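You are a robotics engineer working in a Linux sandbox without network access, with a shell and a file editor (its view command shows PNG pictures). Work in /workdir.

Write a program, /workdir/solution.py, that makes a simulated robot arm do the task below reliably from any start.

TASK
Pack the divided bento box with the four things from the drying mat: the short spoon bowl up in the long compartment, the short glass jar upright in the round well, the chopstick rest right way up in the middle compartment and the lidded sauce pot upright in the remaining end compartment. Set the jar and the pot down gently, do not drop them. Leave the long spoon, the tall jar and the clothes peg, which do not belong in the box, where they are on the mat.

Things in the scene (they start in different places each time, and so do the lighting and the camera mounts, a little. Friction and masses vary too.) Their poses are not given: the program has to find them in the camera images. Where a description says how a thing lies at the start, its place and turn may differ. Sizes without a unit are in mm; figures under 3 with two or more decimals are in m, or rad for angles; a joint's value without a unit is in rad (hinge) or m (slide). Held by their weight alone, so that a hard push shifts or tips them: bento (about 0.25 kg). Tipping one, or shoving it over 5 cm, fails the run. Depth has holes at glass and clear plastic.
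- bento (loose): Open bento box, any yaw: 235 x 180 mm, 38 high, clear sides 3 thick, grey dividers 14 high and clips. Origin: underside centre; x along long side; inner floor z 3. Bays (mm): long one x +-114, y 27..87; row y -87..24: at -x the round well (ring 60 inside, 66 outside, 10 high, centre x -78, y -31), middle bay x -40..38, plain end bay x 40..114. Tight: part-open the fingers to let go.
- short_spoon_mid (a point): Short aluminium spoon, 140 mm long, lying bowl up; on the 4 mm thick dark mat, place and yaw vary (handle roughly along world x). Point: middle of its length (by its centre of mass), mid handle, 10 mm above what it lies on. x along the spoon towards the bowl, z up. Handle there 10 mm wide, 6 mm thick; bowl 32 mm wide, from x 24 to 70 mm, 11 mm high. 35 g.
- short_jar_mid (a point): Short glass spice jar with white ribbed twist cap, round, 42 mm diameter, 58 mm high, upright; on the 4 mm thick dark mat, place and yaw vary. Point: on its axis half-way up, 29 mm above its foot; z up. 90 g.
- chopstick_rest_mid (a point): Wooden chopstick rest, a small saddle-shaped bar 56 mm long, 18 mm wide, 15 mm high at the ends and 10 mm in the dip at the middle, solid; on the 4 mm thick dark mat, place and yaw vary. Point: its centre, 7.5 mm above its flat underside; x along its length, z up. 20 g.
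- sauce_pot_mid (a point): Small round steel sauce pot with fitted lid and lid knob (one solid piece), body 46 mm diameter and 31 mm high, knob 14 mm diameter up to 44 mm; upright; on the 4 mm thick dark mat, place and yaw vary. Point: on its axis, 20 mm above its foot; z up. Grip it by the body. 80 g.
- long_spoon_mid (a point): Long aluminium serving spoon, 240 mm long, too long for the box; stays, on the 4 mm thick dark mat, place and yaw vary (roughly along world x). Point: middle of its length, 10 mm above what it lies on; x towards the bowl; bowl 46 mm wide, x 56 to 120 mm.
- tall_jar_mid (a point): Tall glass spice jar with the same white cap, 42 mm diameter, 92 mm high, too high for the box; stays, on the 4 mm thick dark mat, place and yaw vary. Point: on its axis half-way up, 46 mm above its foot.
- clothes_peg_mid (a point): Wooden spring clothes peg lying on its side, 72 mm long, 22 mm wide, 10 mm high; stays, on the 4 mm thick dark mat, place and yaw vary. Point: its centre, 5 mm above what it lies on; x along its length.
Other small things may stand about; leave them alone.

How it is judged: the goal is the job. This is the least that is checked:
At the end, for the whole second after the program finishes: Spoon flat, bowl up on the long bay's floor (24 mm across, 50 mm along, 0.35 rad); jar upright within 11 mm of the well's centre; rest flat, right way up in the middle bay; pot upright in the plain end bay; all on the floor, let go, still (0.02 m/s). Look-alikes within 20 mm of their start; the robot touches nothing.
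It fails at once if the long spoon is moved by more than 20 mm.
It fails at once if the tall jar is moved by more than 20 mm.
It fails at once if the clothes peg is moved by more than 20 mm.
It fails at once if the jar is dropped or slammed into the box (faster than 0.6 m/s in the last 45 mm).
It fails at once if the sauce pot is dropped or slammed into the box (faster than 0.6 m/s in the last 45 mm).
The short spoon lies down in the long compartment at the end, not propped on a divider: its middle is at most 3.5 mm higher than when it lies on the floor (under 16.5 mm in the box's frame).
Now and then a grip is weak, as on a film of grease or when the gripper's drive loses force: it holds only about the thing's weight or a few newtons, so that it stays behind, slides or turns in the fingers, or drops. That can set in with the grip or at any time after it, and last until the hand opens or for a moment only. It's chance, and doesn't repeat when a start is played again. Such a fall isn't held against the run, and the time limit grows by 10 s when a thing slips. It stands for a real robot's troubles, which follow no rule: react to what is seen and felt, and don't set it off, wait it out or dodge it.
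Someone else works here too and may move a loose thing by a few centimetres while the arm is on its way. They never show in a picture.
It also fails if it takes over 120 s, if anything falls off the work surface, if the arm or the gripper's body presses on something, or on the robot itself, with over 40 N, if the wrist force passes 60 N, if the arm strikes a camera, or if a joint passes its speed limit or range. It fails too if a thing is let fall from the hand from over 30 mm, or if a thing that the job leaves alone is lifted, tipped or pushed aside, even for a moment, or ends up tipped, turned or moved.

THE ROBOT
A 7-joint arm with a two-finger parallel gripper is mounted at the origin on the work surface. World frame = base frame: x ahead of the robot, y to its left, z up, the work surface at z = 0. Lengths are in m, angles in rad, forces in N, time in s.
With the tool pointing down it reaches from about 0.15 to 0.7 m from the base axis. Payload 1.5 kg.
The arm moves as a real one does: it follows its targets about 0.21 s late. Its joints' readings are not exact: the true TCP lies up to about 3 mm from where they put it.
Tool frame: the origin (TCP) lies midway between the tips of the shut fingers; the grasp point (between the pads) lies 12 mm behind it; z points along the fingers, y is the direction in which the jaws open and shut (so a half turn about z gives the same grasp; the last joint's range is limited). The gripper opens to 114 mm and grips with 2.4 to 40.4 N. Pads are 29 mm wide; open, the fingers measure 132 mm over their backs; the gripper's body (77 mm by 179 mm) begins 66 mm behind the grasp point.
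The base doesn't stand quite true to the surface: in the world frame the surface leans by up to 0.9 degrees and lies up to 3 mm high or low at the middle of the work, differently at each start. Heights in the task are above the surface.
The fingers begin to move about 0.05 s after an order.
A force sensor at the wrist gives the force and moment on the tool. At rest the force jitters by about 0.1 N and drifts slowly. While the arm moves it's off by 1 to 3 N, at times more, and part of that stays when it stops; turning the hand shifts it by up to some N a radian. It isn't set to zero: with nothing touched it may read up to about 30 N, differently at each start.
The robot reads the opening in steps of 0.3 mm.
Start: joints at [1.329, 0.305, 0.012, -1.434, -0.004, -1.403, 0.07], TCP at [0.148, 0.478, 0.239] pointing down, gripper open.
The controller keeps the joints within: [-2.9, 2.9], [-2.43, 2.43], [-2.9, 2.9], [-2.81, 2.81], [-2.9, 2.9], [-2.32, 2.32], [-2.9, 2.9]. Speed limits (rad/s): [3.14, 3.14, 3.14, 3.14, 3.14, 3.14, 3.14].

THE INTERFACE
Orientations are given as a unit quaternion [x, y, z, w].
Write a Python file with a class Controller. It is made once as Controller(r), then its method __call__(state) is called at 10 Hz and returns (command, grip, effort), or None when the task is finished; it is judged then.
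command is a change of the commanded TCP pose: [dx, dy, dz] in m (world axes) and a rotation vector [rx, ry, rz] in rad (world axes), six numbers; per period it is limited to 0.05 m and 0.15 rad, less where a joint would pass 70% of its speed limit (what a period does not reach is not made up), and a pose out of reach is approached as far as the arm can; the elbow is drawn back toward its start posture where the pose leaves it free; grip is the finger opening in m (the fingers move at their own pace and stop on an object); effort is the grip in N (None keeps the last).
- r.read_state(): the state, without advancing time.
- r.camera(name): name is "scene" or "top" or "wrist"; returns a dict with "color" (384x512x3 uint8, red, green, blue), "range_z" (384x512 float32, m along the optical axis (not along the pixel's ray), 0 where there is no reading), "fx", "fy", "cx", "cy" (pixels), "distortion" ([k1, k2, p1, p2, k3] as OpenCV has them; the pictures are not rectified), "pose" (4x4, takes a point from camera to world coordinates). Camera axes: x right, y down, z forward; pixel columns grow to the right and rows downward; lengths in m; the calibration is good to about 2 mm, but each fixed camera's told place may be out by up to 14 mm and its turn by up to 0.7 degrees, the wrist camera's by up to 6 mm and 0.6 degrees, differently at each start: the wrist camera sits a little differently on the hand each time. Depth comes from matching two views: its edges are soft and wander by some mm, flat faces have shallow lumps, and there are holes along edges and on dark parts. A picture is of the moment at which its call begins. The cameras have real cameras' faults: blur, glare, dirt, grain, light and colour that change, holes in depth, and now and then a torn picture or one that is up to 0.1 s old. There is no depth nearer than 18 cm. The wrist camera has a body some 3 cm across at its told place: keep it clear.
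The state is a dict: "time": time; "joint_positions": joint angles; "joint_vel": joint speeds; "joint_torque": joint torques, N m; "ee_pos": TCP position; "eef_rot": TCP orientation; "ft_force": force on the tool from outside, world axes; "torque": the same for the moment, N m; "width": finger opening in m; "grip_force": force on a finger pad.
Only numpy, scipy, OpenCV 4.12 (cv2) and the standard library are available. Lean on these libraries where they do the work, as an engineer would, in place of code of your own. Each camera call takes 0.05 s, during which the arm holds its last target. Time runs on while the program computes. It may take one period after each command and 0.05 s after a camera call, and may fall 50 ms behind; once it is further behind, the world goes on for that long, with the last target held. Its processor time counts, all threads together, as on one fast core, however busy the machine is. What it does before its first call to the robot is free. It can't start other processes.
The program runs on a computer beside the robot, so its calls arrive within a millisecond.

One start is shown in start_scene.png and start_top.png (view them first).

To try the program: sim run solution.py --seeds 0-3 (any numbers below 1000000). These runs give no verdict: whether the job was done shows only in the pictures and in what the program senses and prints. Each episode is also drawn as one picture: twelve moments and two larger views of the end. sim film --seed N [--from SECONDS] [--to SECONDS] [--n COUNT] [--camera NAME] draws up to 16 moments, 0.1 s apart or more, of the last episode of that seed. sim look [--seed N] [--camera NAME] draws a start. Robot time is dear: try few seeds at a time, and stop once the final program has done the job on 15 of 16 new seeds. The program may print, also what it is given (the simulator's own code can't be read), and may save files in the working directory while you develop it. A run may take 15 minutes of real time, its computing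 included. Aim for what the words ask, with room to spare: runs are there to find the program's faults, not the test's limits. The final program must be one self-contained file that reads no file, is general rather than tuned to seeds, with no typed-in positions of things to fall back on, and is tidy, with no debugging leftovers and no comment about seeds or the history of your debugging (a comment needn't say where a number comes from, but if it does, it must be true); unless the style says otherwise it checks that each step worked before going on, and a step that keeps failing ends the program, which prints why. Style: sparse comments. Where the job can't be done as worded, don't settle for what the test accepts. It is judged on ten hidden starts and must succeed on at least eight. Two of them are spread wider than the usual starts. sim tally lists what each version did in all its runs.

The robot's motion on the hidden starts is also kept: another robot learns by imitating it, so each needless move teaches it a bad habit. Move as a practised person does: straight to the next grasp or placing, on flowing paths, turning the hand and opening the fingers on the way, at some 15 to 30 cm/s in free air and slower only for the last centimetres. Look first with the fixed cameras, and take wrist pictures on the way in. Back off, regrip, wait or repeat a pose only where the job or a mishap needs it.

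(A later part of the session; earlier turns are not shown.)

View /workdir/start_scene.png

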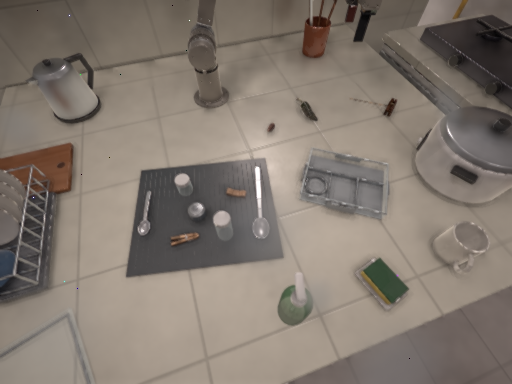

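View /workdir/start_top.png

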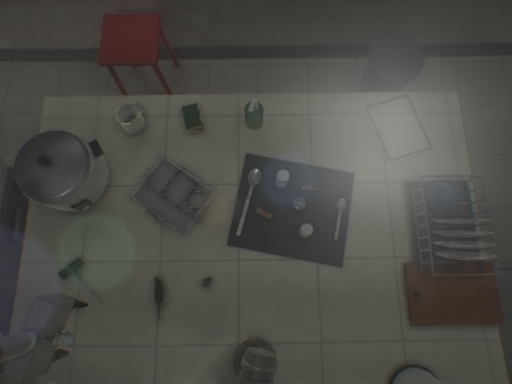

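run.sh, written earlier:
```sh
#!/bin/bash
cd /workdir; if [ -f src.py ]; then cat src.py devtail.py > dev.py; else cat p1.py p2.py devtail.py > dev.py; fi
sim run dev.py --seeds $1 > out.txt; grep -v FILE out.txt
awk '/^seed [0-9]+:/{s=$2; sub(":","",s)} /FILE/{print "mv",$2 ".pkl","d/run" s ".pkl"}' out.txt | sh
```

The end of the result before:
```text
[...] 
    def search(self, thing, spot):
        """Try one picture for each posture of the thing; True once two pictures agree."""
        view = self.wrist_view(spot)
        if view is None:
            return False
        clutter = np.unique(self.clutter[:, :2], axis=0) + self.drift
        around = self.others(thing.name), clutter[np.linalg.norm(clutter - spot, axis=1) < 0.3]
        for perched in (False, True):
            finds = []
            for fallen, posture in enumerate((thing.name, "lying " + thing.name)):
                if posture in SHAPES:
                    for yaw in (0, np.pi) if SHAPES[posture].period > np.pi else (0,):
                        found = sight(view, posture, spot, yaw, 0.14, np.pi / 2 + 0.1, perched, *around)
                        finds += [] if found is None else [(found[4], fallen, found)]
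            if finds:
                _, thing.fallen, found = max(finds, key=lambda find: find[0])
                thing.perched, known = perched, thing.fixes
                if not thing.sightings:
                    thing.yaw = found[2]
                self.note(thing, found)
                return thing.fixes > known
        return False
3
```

```bash
cd /workdir && wc -l src.py && sed -n 1,420p src.py
```

```bash
cd /workdir && sed -n 420,860p src.py
```

```bash
cd /workdir && sed -n 860,1300p src.py; cat run.sh devtail.py; sim tally
```

```text
1279 src.py
"""Pack the bento box: jar, sauce pot, chopstick rest and short spoon.

The fixed cameras give a first map, the wrist camera refines it on the way to each grasp and
placing, and the wrist force tells when a thing has touched down. Units are m, rad, N and s.
A hand pose is [x, y, z, yaw, pitch, roll], with the fingers straight down at zero pitch and roll.
"""
from dataclasses import dataclass, field
from functools import lru_cache
from itertools import product

import cv2
import numpy as np
from scipy.interpolate import CubicHermiteSpline
from scipy.ndimage import map_coordinates
from scipy.optimize import least_squares
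from scipy.spatial.transform import Rotation

cv2.setNumThreads(1)

MM = 0.001
MAT = 4 * MM
FLOOR = 3 * MM
REACH = 0.80
SHOULDER, UPPER_ARM, FOREARM, HAND = 0.202, 0.438, 0.372, 0.319


class Failure(Exception):
    """The job cannot go on."""


def wrap(angle, period=2 * np.pi):
    return (angle + period / 2) % period - period / 2


def turned(xy, yaw):
    c, s = np.cos(yaw), np.sin(yaw)
    return np.asarray(xy, float) @ np.array([[c, s], [-s, c]])


# ---------------------------------------------------------------- shapes

SHEET = 140
SHEET_X, SHEET_Y = np.meshgrid(*[np.arange(-SHEET, SHEET + 1.0)] * 2)


def oval(a, b, x=0, y=0):
    return np.hypot((SHEET_X - x) / a, (SHEET_Y - y) / b) <= 1


def slab(x0, x1, y0, y1):
    return (SHEET_X >= x0) & (SHEET_X <= x1) & (SHEET_Y >= y0) & (SHEET_Y <= y1)


class Pattern:
    """Matched filter for an outline drawn in mm: its inside counts for, a margin against."""

    def __init__(self, inside, gap=1.5, margin=8, ignore=np.False_):
        away = cv2.distanceTransform(np.uint8(~inside), cv2.DIST_L2, 5)
        around = (away > gap) & (away <= margin) & ~ignore
        self.weights = np.float32(inside / inside.sum() - around / max(around.sum(), 1))
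        self.radius = np.hypot(SHEET_X, SHEET_Y)[inside | around].max() * MM
        self.cache = {}

    def kernel(self, yaw, cell):
        if cell not in self.cache:
            self.cache[cell] = cv2.GaussianBlur(self.weights, (0, 0), 0.5 * cell / MM)
        n, scale = int(self.radius / cell) + 1, cell / MM
        axes = turned(np.eye(2), -yaw).T * scale
        warp = np.c_[axes, SHEET - axes @ [n, n]]
        flags = cv2.INTER_LINEAR | cv2.WARP_INVERSE_MAP
        return cv2.warpAffine(self.cache[cell], warp, (2 * n + 1,) * 2, flags=flags) * scale ** 2


def columns(outline, top, pitch=6):
    """Points filling an outline from `top` (mm) downwards, for clearance checks."""
    contours = cv2.findContours(np.uint8(outline), cv2.RETR_LIST, cv2.CHAIN_APPROX_NONE)[0]
    rim = np.vstack([c[::pitch, 0] for c in contours]) - SHEET
    return np.vstack([np.c_[rim, np.full(len(rim), z)] for z in np.arange(top, 4, -18)]) * MM


def spots(mask):
    return np.c_[SHEET_X[::2, ::2][mask[::2, ::2]], SHEET_Y[::2, ::2][mask[::2, ::2]]] * MM


class Shape:
    """A thing in one posture, seen from above and given in mm.

    `band` spans the heights of its upper faces, which lie mostly at `face`. Its `high` part has
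    a height within `tell` and stands at least `step` above its `low` part: that tells look-alikes and postures apart.
    """

    def __init__(self, outline, band, face, top, period, tell=None, high=None, low=None, step=0,
                 hollow=np.False_, glass=None):
        hollow = hollow if glass is None else glass
        inside = outline & ~hollow
        away = cv2.distanceTransform(np.uint8(~outline), cv2.DIST_L2, 5)
        self.pattern, self.body = Pattern(inside, ignore=hollow), Pattern(inside, margin=0)
        self.glass = None if glass is None else Pattern(glass, margin=0)
        self.radius = np.hypot(SHEET_X, SHEET_Y)[away <= 8].max() * MM
        self.band, self.tell = np.array(band) * MM, np.array(tell or band) * MM
        self.face, self.top, self.step, self.period = face * MM, top * MM, step * MM, period
        self.inside, self.surround = spots(inside), spots((away > 7) & (away < 17))
        self.high = self.inside if high is None else spots(high)
        self.low = None if low is None else spots(low)
        self.points = columns(outline, top)


FULL_TURN = 2 * np.pi
REST_MIDDLE = slab(-10, 10, -5, 5)
REST_ENDS = slab(-26, 26, -5, 5) & ~slab(-19, 19, -5, 5)
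SHAPES = {
    "jar": Shape(oval(21, 21), (52, 65), 58, 58, 0),
    "tall jar": Shape(oval(21, 21), (85, 100), 92, 92, 0),
    "pot": Shape(oval(23, 23), (27, 47), 34, 44, 0, (39, 48), oval(5, 5), oval(19, 19) & ~oval(11, 11), 5),
    "rest": Shape(slab(-28, 28, -9, 9), (6, 21), 14, 15, np.pi, (11.5, 17), REST_ENDS, REST_MIDDLE, 2),
    "peg": Shape(slab(-36, 36, -9, 9), (5, 15), 10, 11, np.pi, (-2, 11.5), REST_ENDS),
    "spoon": Shape(slab(-70, 26, -5, 5) | oval(23, 16, 47), (4.5, 18), 11, 13, FULL_TURN, (7, 15),
                   slab(-20, 20, -3, 3), oval(12, 7, 47), 2, hollow=oval(19, 12, 47)),
    "long spoon": Shape(slab(-120, 58, -7, 7) | oval(32, 23, 88), (4.5, 22), 12, 17, FULL_TURN, hollow=oval(27, 18, 88)),
    "lying jar": Shape(slab(-29, 29, -19, 19), (27, 47), 38, 42, FULL_TURN, (35, 45), glass=slab(-29, 14, -19, 19)),
    "lying pot": Shape(slab(-15, 18, -21, 21) | slab(18, 28, -7, 7), (24, 51), 42, 46, FULL_TURN, (38, 49),
                       slab(-12, 12, -6, 6), slab(-12, 12, -20, 20) & ~slab(-12, 12, -16, 16), 4),
    "lying rest": Shape(slab(-28, 28, -7, 7) & ~oval(20, 5.5, 0, 8), (11, 23), 18, 18, FULL_TURN, (16.3, 21)),
}
# For a thing that has fallen over: how it is turned from upright, and the height of its middle lying and upright.
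FALLEN = {
    "lying jar": (Rotation.from_euler("y", np.pi / 2), 21 * MM, 29 * MM),
    "lying pot": (Rotation.from_euler("y", np.pi / 2), 22 * MM, 15.5 * MM),
    "lying rest": (Rotation.from_euler("x", -np.pi / 2), 9 * MM, 7.5 * MM),
}

RING = oval(33, 33, -78, -31) & ~oval(30, 30, -78, -31)
DIVIDERS = slab(-114, 114, 24, 27) | slab(-42, -40, -87, 24) | slab(38, 40, -87, 24)
WALLS = slab(-117, 117, -90, 90) & ~slab(-114, 114, -87, 87)
CLIPS = (slab(-30, 30, -98, 98) | slab(-126, 126, -30, 30)) & ~slab(-117, 117, -90, 90)
BOX_INSIDE = Pattern(RING | DIVIDERS, 2.5, 9)
BOX_RIM = Pattern(WALLS, 3, 9, CLIPS)
BOX_WALLS = Pattern(slab(-121, 121, -94, 94) & ~slab(-110, 110, -83, 83), 6, 18)
BOX_FLOOR = spots(slab(-108, 108, -81, 81))[::3]
BOX_CROSSWISE = spots(DIVIDERS & (SHEET_Y < 22) | RING & (abs(SHEET_X + 78) > 22)), spots(WALLS & (abs(SHEET_Y) < 85))
BOX_LENGTHWISE = spots(DIVIDERS & (SHEET_Y > 24) | RING & (abs(SHEET_Y + 31) > 22)), spots(WALLS & (abs(SHEET_X) < 112))
BOX_POINTS = np.vstack([columns(WALLS | CLIPS, 38, 12), columns(DIVIDERS, 17, 12), columns(RING, 13, 12)])


@dataclass
class Thing:
    """Where a thing is believed to be; `base` is the height of what it stands on."""
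    name: str
    xy: np.ndarray
    yaw: float
    base: float
    sightings: list = field(default_factory=list)
    fixes: int = 0
    surveyed: np.ndarray = None
    fallen: bool = False
    perched: bool = False

    @property
    def posture(self):
        return "lying " + self.name if self.fallen else self.name

    @property
    def in_doubt(self):
        return bool(self.sightings) and np.linalg.norm(self.sightings[-1][:2] - self.xy) > 8 * MM

    @property
    def points(self):
        return self.world(BOX_POINTS if self.name == "box" else SHAPES[self.posture].points)

    def world(self, points):
        return np.c_[turned(points[:, :2], self.yaw) + self.xy, points[:, 2] + self.base]


# ---------------------------------------------------------------- pictures

@lru_cache
def pixel_rays(fx, fy, cx, cy, distortion, size):
    matrix = np.array([[fx, 0, cx], [0, fy, cy], [0, 0, 1]])
    pixels = np.mgrid[:size[0], :size[1]][::-1].reshape(2, -1).T.astype(np.float32)
    rays = cv2.undistortPoints(pixels[:, None], matrix, np.array(distortion)).reshape(*size, 2)
    return np.dstack([rays, np.ones(size, np.float32)])


class Grid:
    """A patch of the work surface in square cells; columns run along x and rows along y."""

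    def __init__(self, centre, half, cell):
        self.cell = cell
        n = np.ceil(np.broadcast_to(half, 2) / cell).astype(int)
        self.corner = np.asarray(centre) - n * cell
        self.size = tuple(2 * n + 1)

    def cells(self, xy):
        return np.int32(((xy - self.corner) / self.cell).round())

    def read(self, image, xy):
        cols, rows = self.cells(xy).T
        return image[rows, cols]

    def blank(self, image, thing, margin):
        outline = cv2.convexHull(self.cells(thing.points[:, :2]))
        cv2.fillConvexPoly(image, outline, 0)
        cv2.polylines(image, [outline], True, 0, int(2 * margin / self.cell))


class View:
    """Pictures from one camera pose, with heights above the plane of the work surface."""

    def __init__(self, shots, mount_error=np.zeros(3)):
        shot = shots[-1]
        self.pose = shot["pose"].copy()
        self.pose[:3, 3] += self.pose[:3, :3] @ mount_error
        self.matrix = np.array([[shot["fx"], 0, shot["cx"]], [0, shot["fy"], shot["cy"]], [0, 0, 1]])
        self.distortion = np.asarray(shot["distortion"], float)
        self.color, self.depth = shot["color"], shot["range_z"]
        if len(shots) == 3:
            middle = lambda a, b, c: np.maximum(np.minimum(a, b), np.minimum(np.maximum(a, b), c))
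            self.color = middle(*[s["color"] for s in shots])
            self.depth = middle(*[s["range_z"] for s in shots])
        self.rays = pixel_rays(shot["fx"], shot["fy"], shot["cx"], shot["cy"],
                               tuple(self.distortion), self.depth.shape)
        self.points = self.plane = self.height = None

    def level(self, centre, radius, tolerance):
        """Fit the dominant near-horizontal plane around `centre`; False if too little of it shows."""
        self.points = cv2.transform(self.rays * self.depth[..., None], self.pose[:3])
        p = self.points[::5, ::5][self.depth[::5, ::5] > 0]
        p = p[(np.linalg.norm(p[:, :2] - centre, axis=1) < radius) & (abs(p[:, 2]) < 0.05)]
        if len(p) < 150:
            return False
        p = p[::1 + len(p) // 1500]
        design = np.c_[p[:, :2], np.ones(len(p))]
        triples = np.random.default_rng(0).integers(len(p), size=(120, 3))
        planes = (np.linalg.pinv(design[triples]) @ p[triples, 2:])[..., 0]
        votes = (abs(planes @ design.T - p[:, 2]) < tolerance).sum(1)
        self.plane = planes[np.argmax(votes * (np.hypot(planes[:, 0], planes[:, 1]) < 0.06))]
        for _ in range(3):
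            flat = abs(design @ self.plane - p[:, 2]) < 1.5 * tolerance
            self.plane = np.linalg.lstsq(design[flat], p[flat, 2], rcond=None)[0]
        self.height = cv2.transform(self.points, np.array([[*-self.plane[:2], 1, -self.plane[2]]]))
        self.height[self.depth == 0] = np.nan
        return True

    def ground(self, xy):
        return xy @ self.plane[:2] + self.plane[2]

    def sample(self, image, grid, height, outside=np.nan):
        """`image` as it lies on the plane `height` above the surface."""
        slope = self.plane[:2] * grid.cell
        to_world = np.array([[grid.cell, 0, grid.corner[0]], [0, grid.cell, grid.corner[1]],
                             [*slope, self.ground(grid.corner) + height]])
        to_world[:, 2] -= self.pose[:3, 3]
        to_grid = np.linalg.inv(self.pose[:3, :3].T @ to_world)
        maps = cv2.initUndistortRectifyMap(self.matrix, self.distortion, to_grid, np.eye(3), grid.size, cv2.CV_32FC1)
        mode = cv2.INTER_NEAREST if image is self.height else cv2.INTER_LINEAR
        return cv2.remap(image, *maps, mode, borderValue=(outside,) * 3)

    def band(self, grid, height, low, high):
        """Where the surface is seen to lie between two heights, and where it is seen not to."""
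        h = self.sample(self.height, grid, height)
        return np.float32((h >= low) & (h <= high)), np.float32((h < low) | (h > high))


def vertex(before, at, after):
    curve = before - 2 * at + after
    return np.clip(0.5 * (before - after) / curve, -1, 1) if curve < 0 else 0.0


def match(grid, layers, yaws):
    """Best (xy, yaw, score) of the patterns on their feature maps, given as (pattern, map) pairs."""
    rim = max(int(pattern.radius / grid.cell) + 1 for pattern, _ in layers)
    scores = 0
    for pattern, feature in layers:
        trim = rim - int(pattern.radius / grid.cell) - 1
        feature = np.float32(feature[trim:feature.shape[0] - trim, trim:feature.shape[1] - trim])
        scores += np.array([cv2.matchTemplate(feature, pattern.kernel(yaw, grid.cell), cv2.TM_CCORR) for yaw in yaws])
    best = np.array(np.unravel_index(scores.argmax(), scores.shape))
    peak = best.astype(float)
    for axis, step in enumerate(np.eye(3, dtype=int)):
        if 0 < best[axis] < scores.shape[axis] - 1:
            peak[axis] += vertex(*[scores[tuple(best + k * step)] for k in (-1, 0, 1)])
    xy = grid.corner + (peak[:0:-1] + rim) * grid.cell
    return xy, np.interp(peak[0], np.arange(len(yaws)), yaws), scores.max()


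def fan(yaw, half, step):
    n = int(half / step)
    return yaw + step * np.arange(-n, n + 1)


def median(values):
    values = values[np.isfinite(values)]
    return np.median(values) if len(values) > 5 else np.nan


def relief(view, shape, xy, yaw, base):
    """Median heights of a shape's high and low parts and of the surface around it, and the share of it in view."""
    grid = Grid(xy, shape.radius + 12 * MM, 1.5 * MM)

    def at(points, height):
        return grid.read(view.sample(view.height, grid, base + height), turned(points, yaw) + xy)

    around = at(shape.surround, 0)
    high = median(at(shape.high, max(shape.face, shape.tell.mean())))
    low = np.nan if shape.low is None else median(at(shape.low, shape.face))
    return high, low, median(around[abs(around - base) < 7 * MM]), np.isfinite(at(shape.inside, shape.face)).mean()


# ---------------------------------------------------------------- first map, from the fixed cameras

def top_hat(image, size):
    kernel = cv2.getStructuringElement(cv2.MORPH_RECT, (size, size))
    return cv2.morphologyEx(image, cv2.MORPH_TOPHAT, kernel)


def log_color(view, grid, height):
    return np.log(np.float32(view.sample(view.color, grid, height, 128)) + 12)


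def align(views, grid):
    """Shift and turn two views so that they meet half-way."""
    edges = []
    for view in views:
        grey = log_color(view, grid, MAT)[..., 1]
        edges.append(np.clip(cv2.GaussianBlur(grey, (0, 0), 1) - cv2.GaussianBlur(grey, (0, 0), 4), -0.1, 0.1))
    pad, middle = int(0.06 / grid.cell), (np.array(grid.size) - 1) / 2
    fits = []
    for angle in np.arange(-1.5, 1.6, 0.5):
        rotated = cv2.warpAffine(edges[1], cv2.getRotationMatrix2D(tuple(middle), -angle, 1), grid.size)
        _, score, _, at = cv2.minMaxLoc(cv2.matchTemplate(edges[0], rotated[pad:-pad, pad:-pad], cv2.TM_CCORR))
        fits.append((score, np.radians(angle), at))
    _, angle, at = max(fits)
    shift, pivot = (np.array(at) - pad) * grid.cell, grid.corner + middle * grid.cell
    for view, share in zip(views, (-0.5, 0.5)):
        move = np.eye(4)
        move[:2, :2] = turned(np.eye(2), share * angle).T
        move[:2, 3] = pivot + share * shift - turned(pivot, share * angle)
        view.pose = move @ view.pose


def survey_box(views, area):
    def layers(grid):
        holes = [v.sample(np.float32(v.depth == 0), grid, 20 * MM, 0) for v in views]
        in_reach = cv2.circle(np.zeros_like(holes[0]), grid.cells(np.zeros(2)).tolist(), int(0.9 / grid.cell), 1, -1)
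        ridges = []
        for view in views:
            flat = cv2.GaussianBlur(np.nan_to_num(view.height), (0, 0), 0.7)
            ridges.append(np.clip(view.sample(flat, grid, 12 * MM, 0), 0, 12 * MM) / (5 * MM))
        return [(BOX_WALLS, np.mean(holes, 0) * in_reach), (BOX_INSIDE, np.mean(ridges, 0))]

    grid = Grid(area[0], area[1] + 0.11, 7 * MM)
    xy, yaw, _ = match(grid, layers(grid)[:1], fan(0, np.pi / 2, 0.1))
    grid = Grid(xy, BOX_WALLS.radius + 0.02, 3 * MM)
    fine = layers(grid)
    return max((match(grid, fine, fan(yaw + flip, 0.1, 0.033)) for flip in (0, np.pi)), key=lambda fit: fit[2])


def mat_mask(views, area):
    """A grid around the mat and the cells of it that the mat covers."""
    wide = Grid(*area, 4 * MM)
    grey = cv2.medianBlur(np.mean([log_color(view, wide, MAT)[..., 1] for view in views], 0), 5)
    dark = top_hat(top_hat(grey, 15) - grey, 121)
    _, peak, _, at = cv2.minMaxLoc(cv2.blur(dark, (61, 61)))
    labels = cv2.connectedComponents(cv2.morphologyEx(np.uint8(dark > 0.4 * peak), cv2.MORPH_OPEN, np.ones((19, 19))))[1]
    hull = cv2.convexHull(cv2.findNonZero(np.uint8(labels == labels[at[::-1]])))[:, 0] * wide.cell + wide.corner
    grid = Grid((hull.min(0) + hull.max(0)) / 2, np.ptp(hull, axis=0) / 2 + 0.13, 3 * MM)
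    return grid, cv2.fillConvexPoly(np.zeros(grid.size[::-1], np.float32), grid.cells(hull), 1)


def material_maps(views, grid, free):
    """How much each free cell looks like metal, and like wood."""
    bright, wood = [], []
    for view in views:
        color = cv2.GaussianBlur(log_color(view, grid, MAT + 10 * MM), (0, 0), 0.6)
        low = np.nan_to_num(view.sample(view.height, grid, MAT + 10 * MM), nan=1) < 26 * MM
        clear = cv2.erode(np.float32(cv2.medianBlur(np.uint8(low), 3)), np.ones((3, 3))) * free
        for maps, feature, rank in ((bright, color[..., 1], 97), (wood, color[..., 0] - color[..., 2], 99.3)):
            feature = top_hat(feature, 17) * clear
            usual, strong = np.percentile(feature[free > 0], [50, rank])
            maps.append(np.clip((feature - usual) / (strong - usual + 1e-6), 0, 1))
    wood = np.float32(np.mean(wood, 0))
    return np.mean(bright, 0) * (1 - wood), wood


def clutter(views, things):
    """Points on whatever else stands on the work surface in front of the robot."""
    points = np.vstack([np.c_[v.points[v.depth > 0][:, :2], v.height[v.depth > 0]] for v in views])
    x, y, z = points.T
    points = points[(z > 15 * MM) & (z < 0.3) & (x > 0.17 + np.minimum(z, 0.13)) & (np.hypot(x, y) < REACH + 0.12)]
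    for thing in things.values():
        radius = 0.17 if thing.name == "box" else SHAPES[thing.name].radius + 0.03
        points = points[np.linalg.norm(points[:, :2] - thing.xy, axis=1) > radius]
    voxels, counts = np.unique(np.int32((points / 0.015).round()), axis=0, return_counts=True)
    return voxels[counts >= 4] * 0.015


def survey(views):
    """Find the box and the things on the mat in the fixed cameras' views."""
    area = np.array([[0.53, 0.0], [0.33, 0.55]])
    if not all([view.level(area[0], 0.45, 2 * MM) for view in views]):
        raise Failure("the fixed cameras do not show the work surface")
    align(views, Grid(*area, 3 * MM))
    for view in views:
        view.level(area[0], 0.45, 2 * MM)
    grid, free = mat_mask(views, area)
    things = {}

    def add(name, xy, yaw, score):
        if score < 0.15:
            raise Failure(f"the fixed cameras do not show the {name}")
        things[name] = Thing(name, xy, yaw, 0.0 if name == "box" else MAT, surveyed=xy)

    add("box", *survey_box(views, area))
    for name in ("tall jar", "jar", "pot"):
        shape = SHAPES[name]
        low, high = shape.band + MAT + np.array([-5, 3]) * MM
        raised = np.mean([view.band(grid, shape.face + MAT, low, high)[0] for view in views], 0)
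        add(name, *match(grid, [(shape.pattern, raised * cv2.dilate(free, np.ones((5, 5))))], [0.0]))
        grid.blank(free, things[name], 6 * MM)
```

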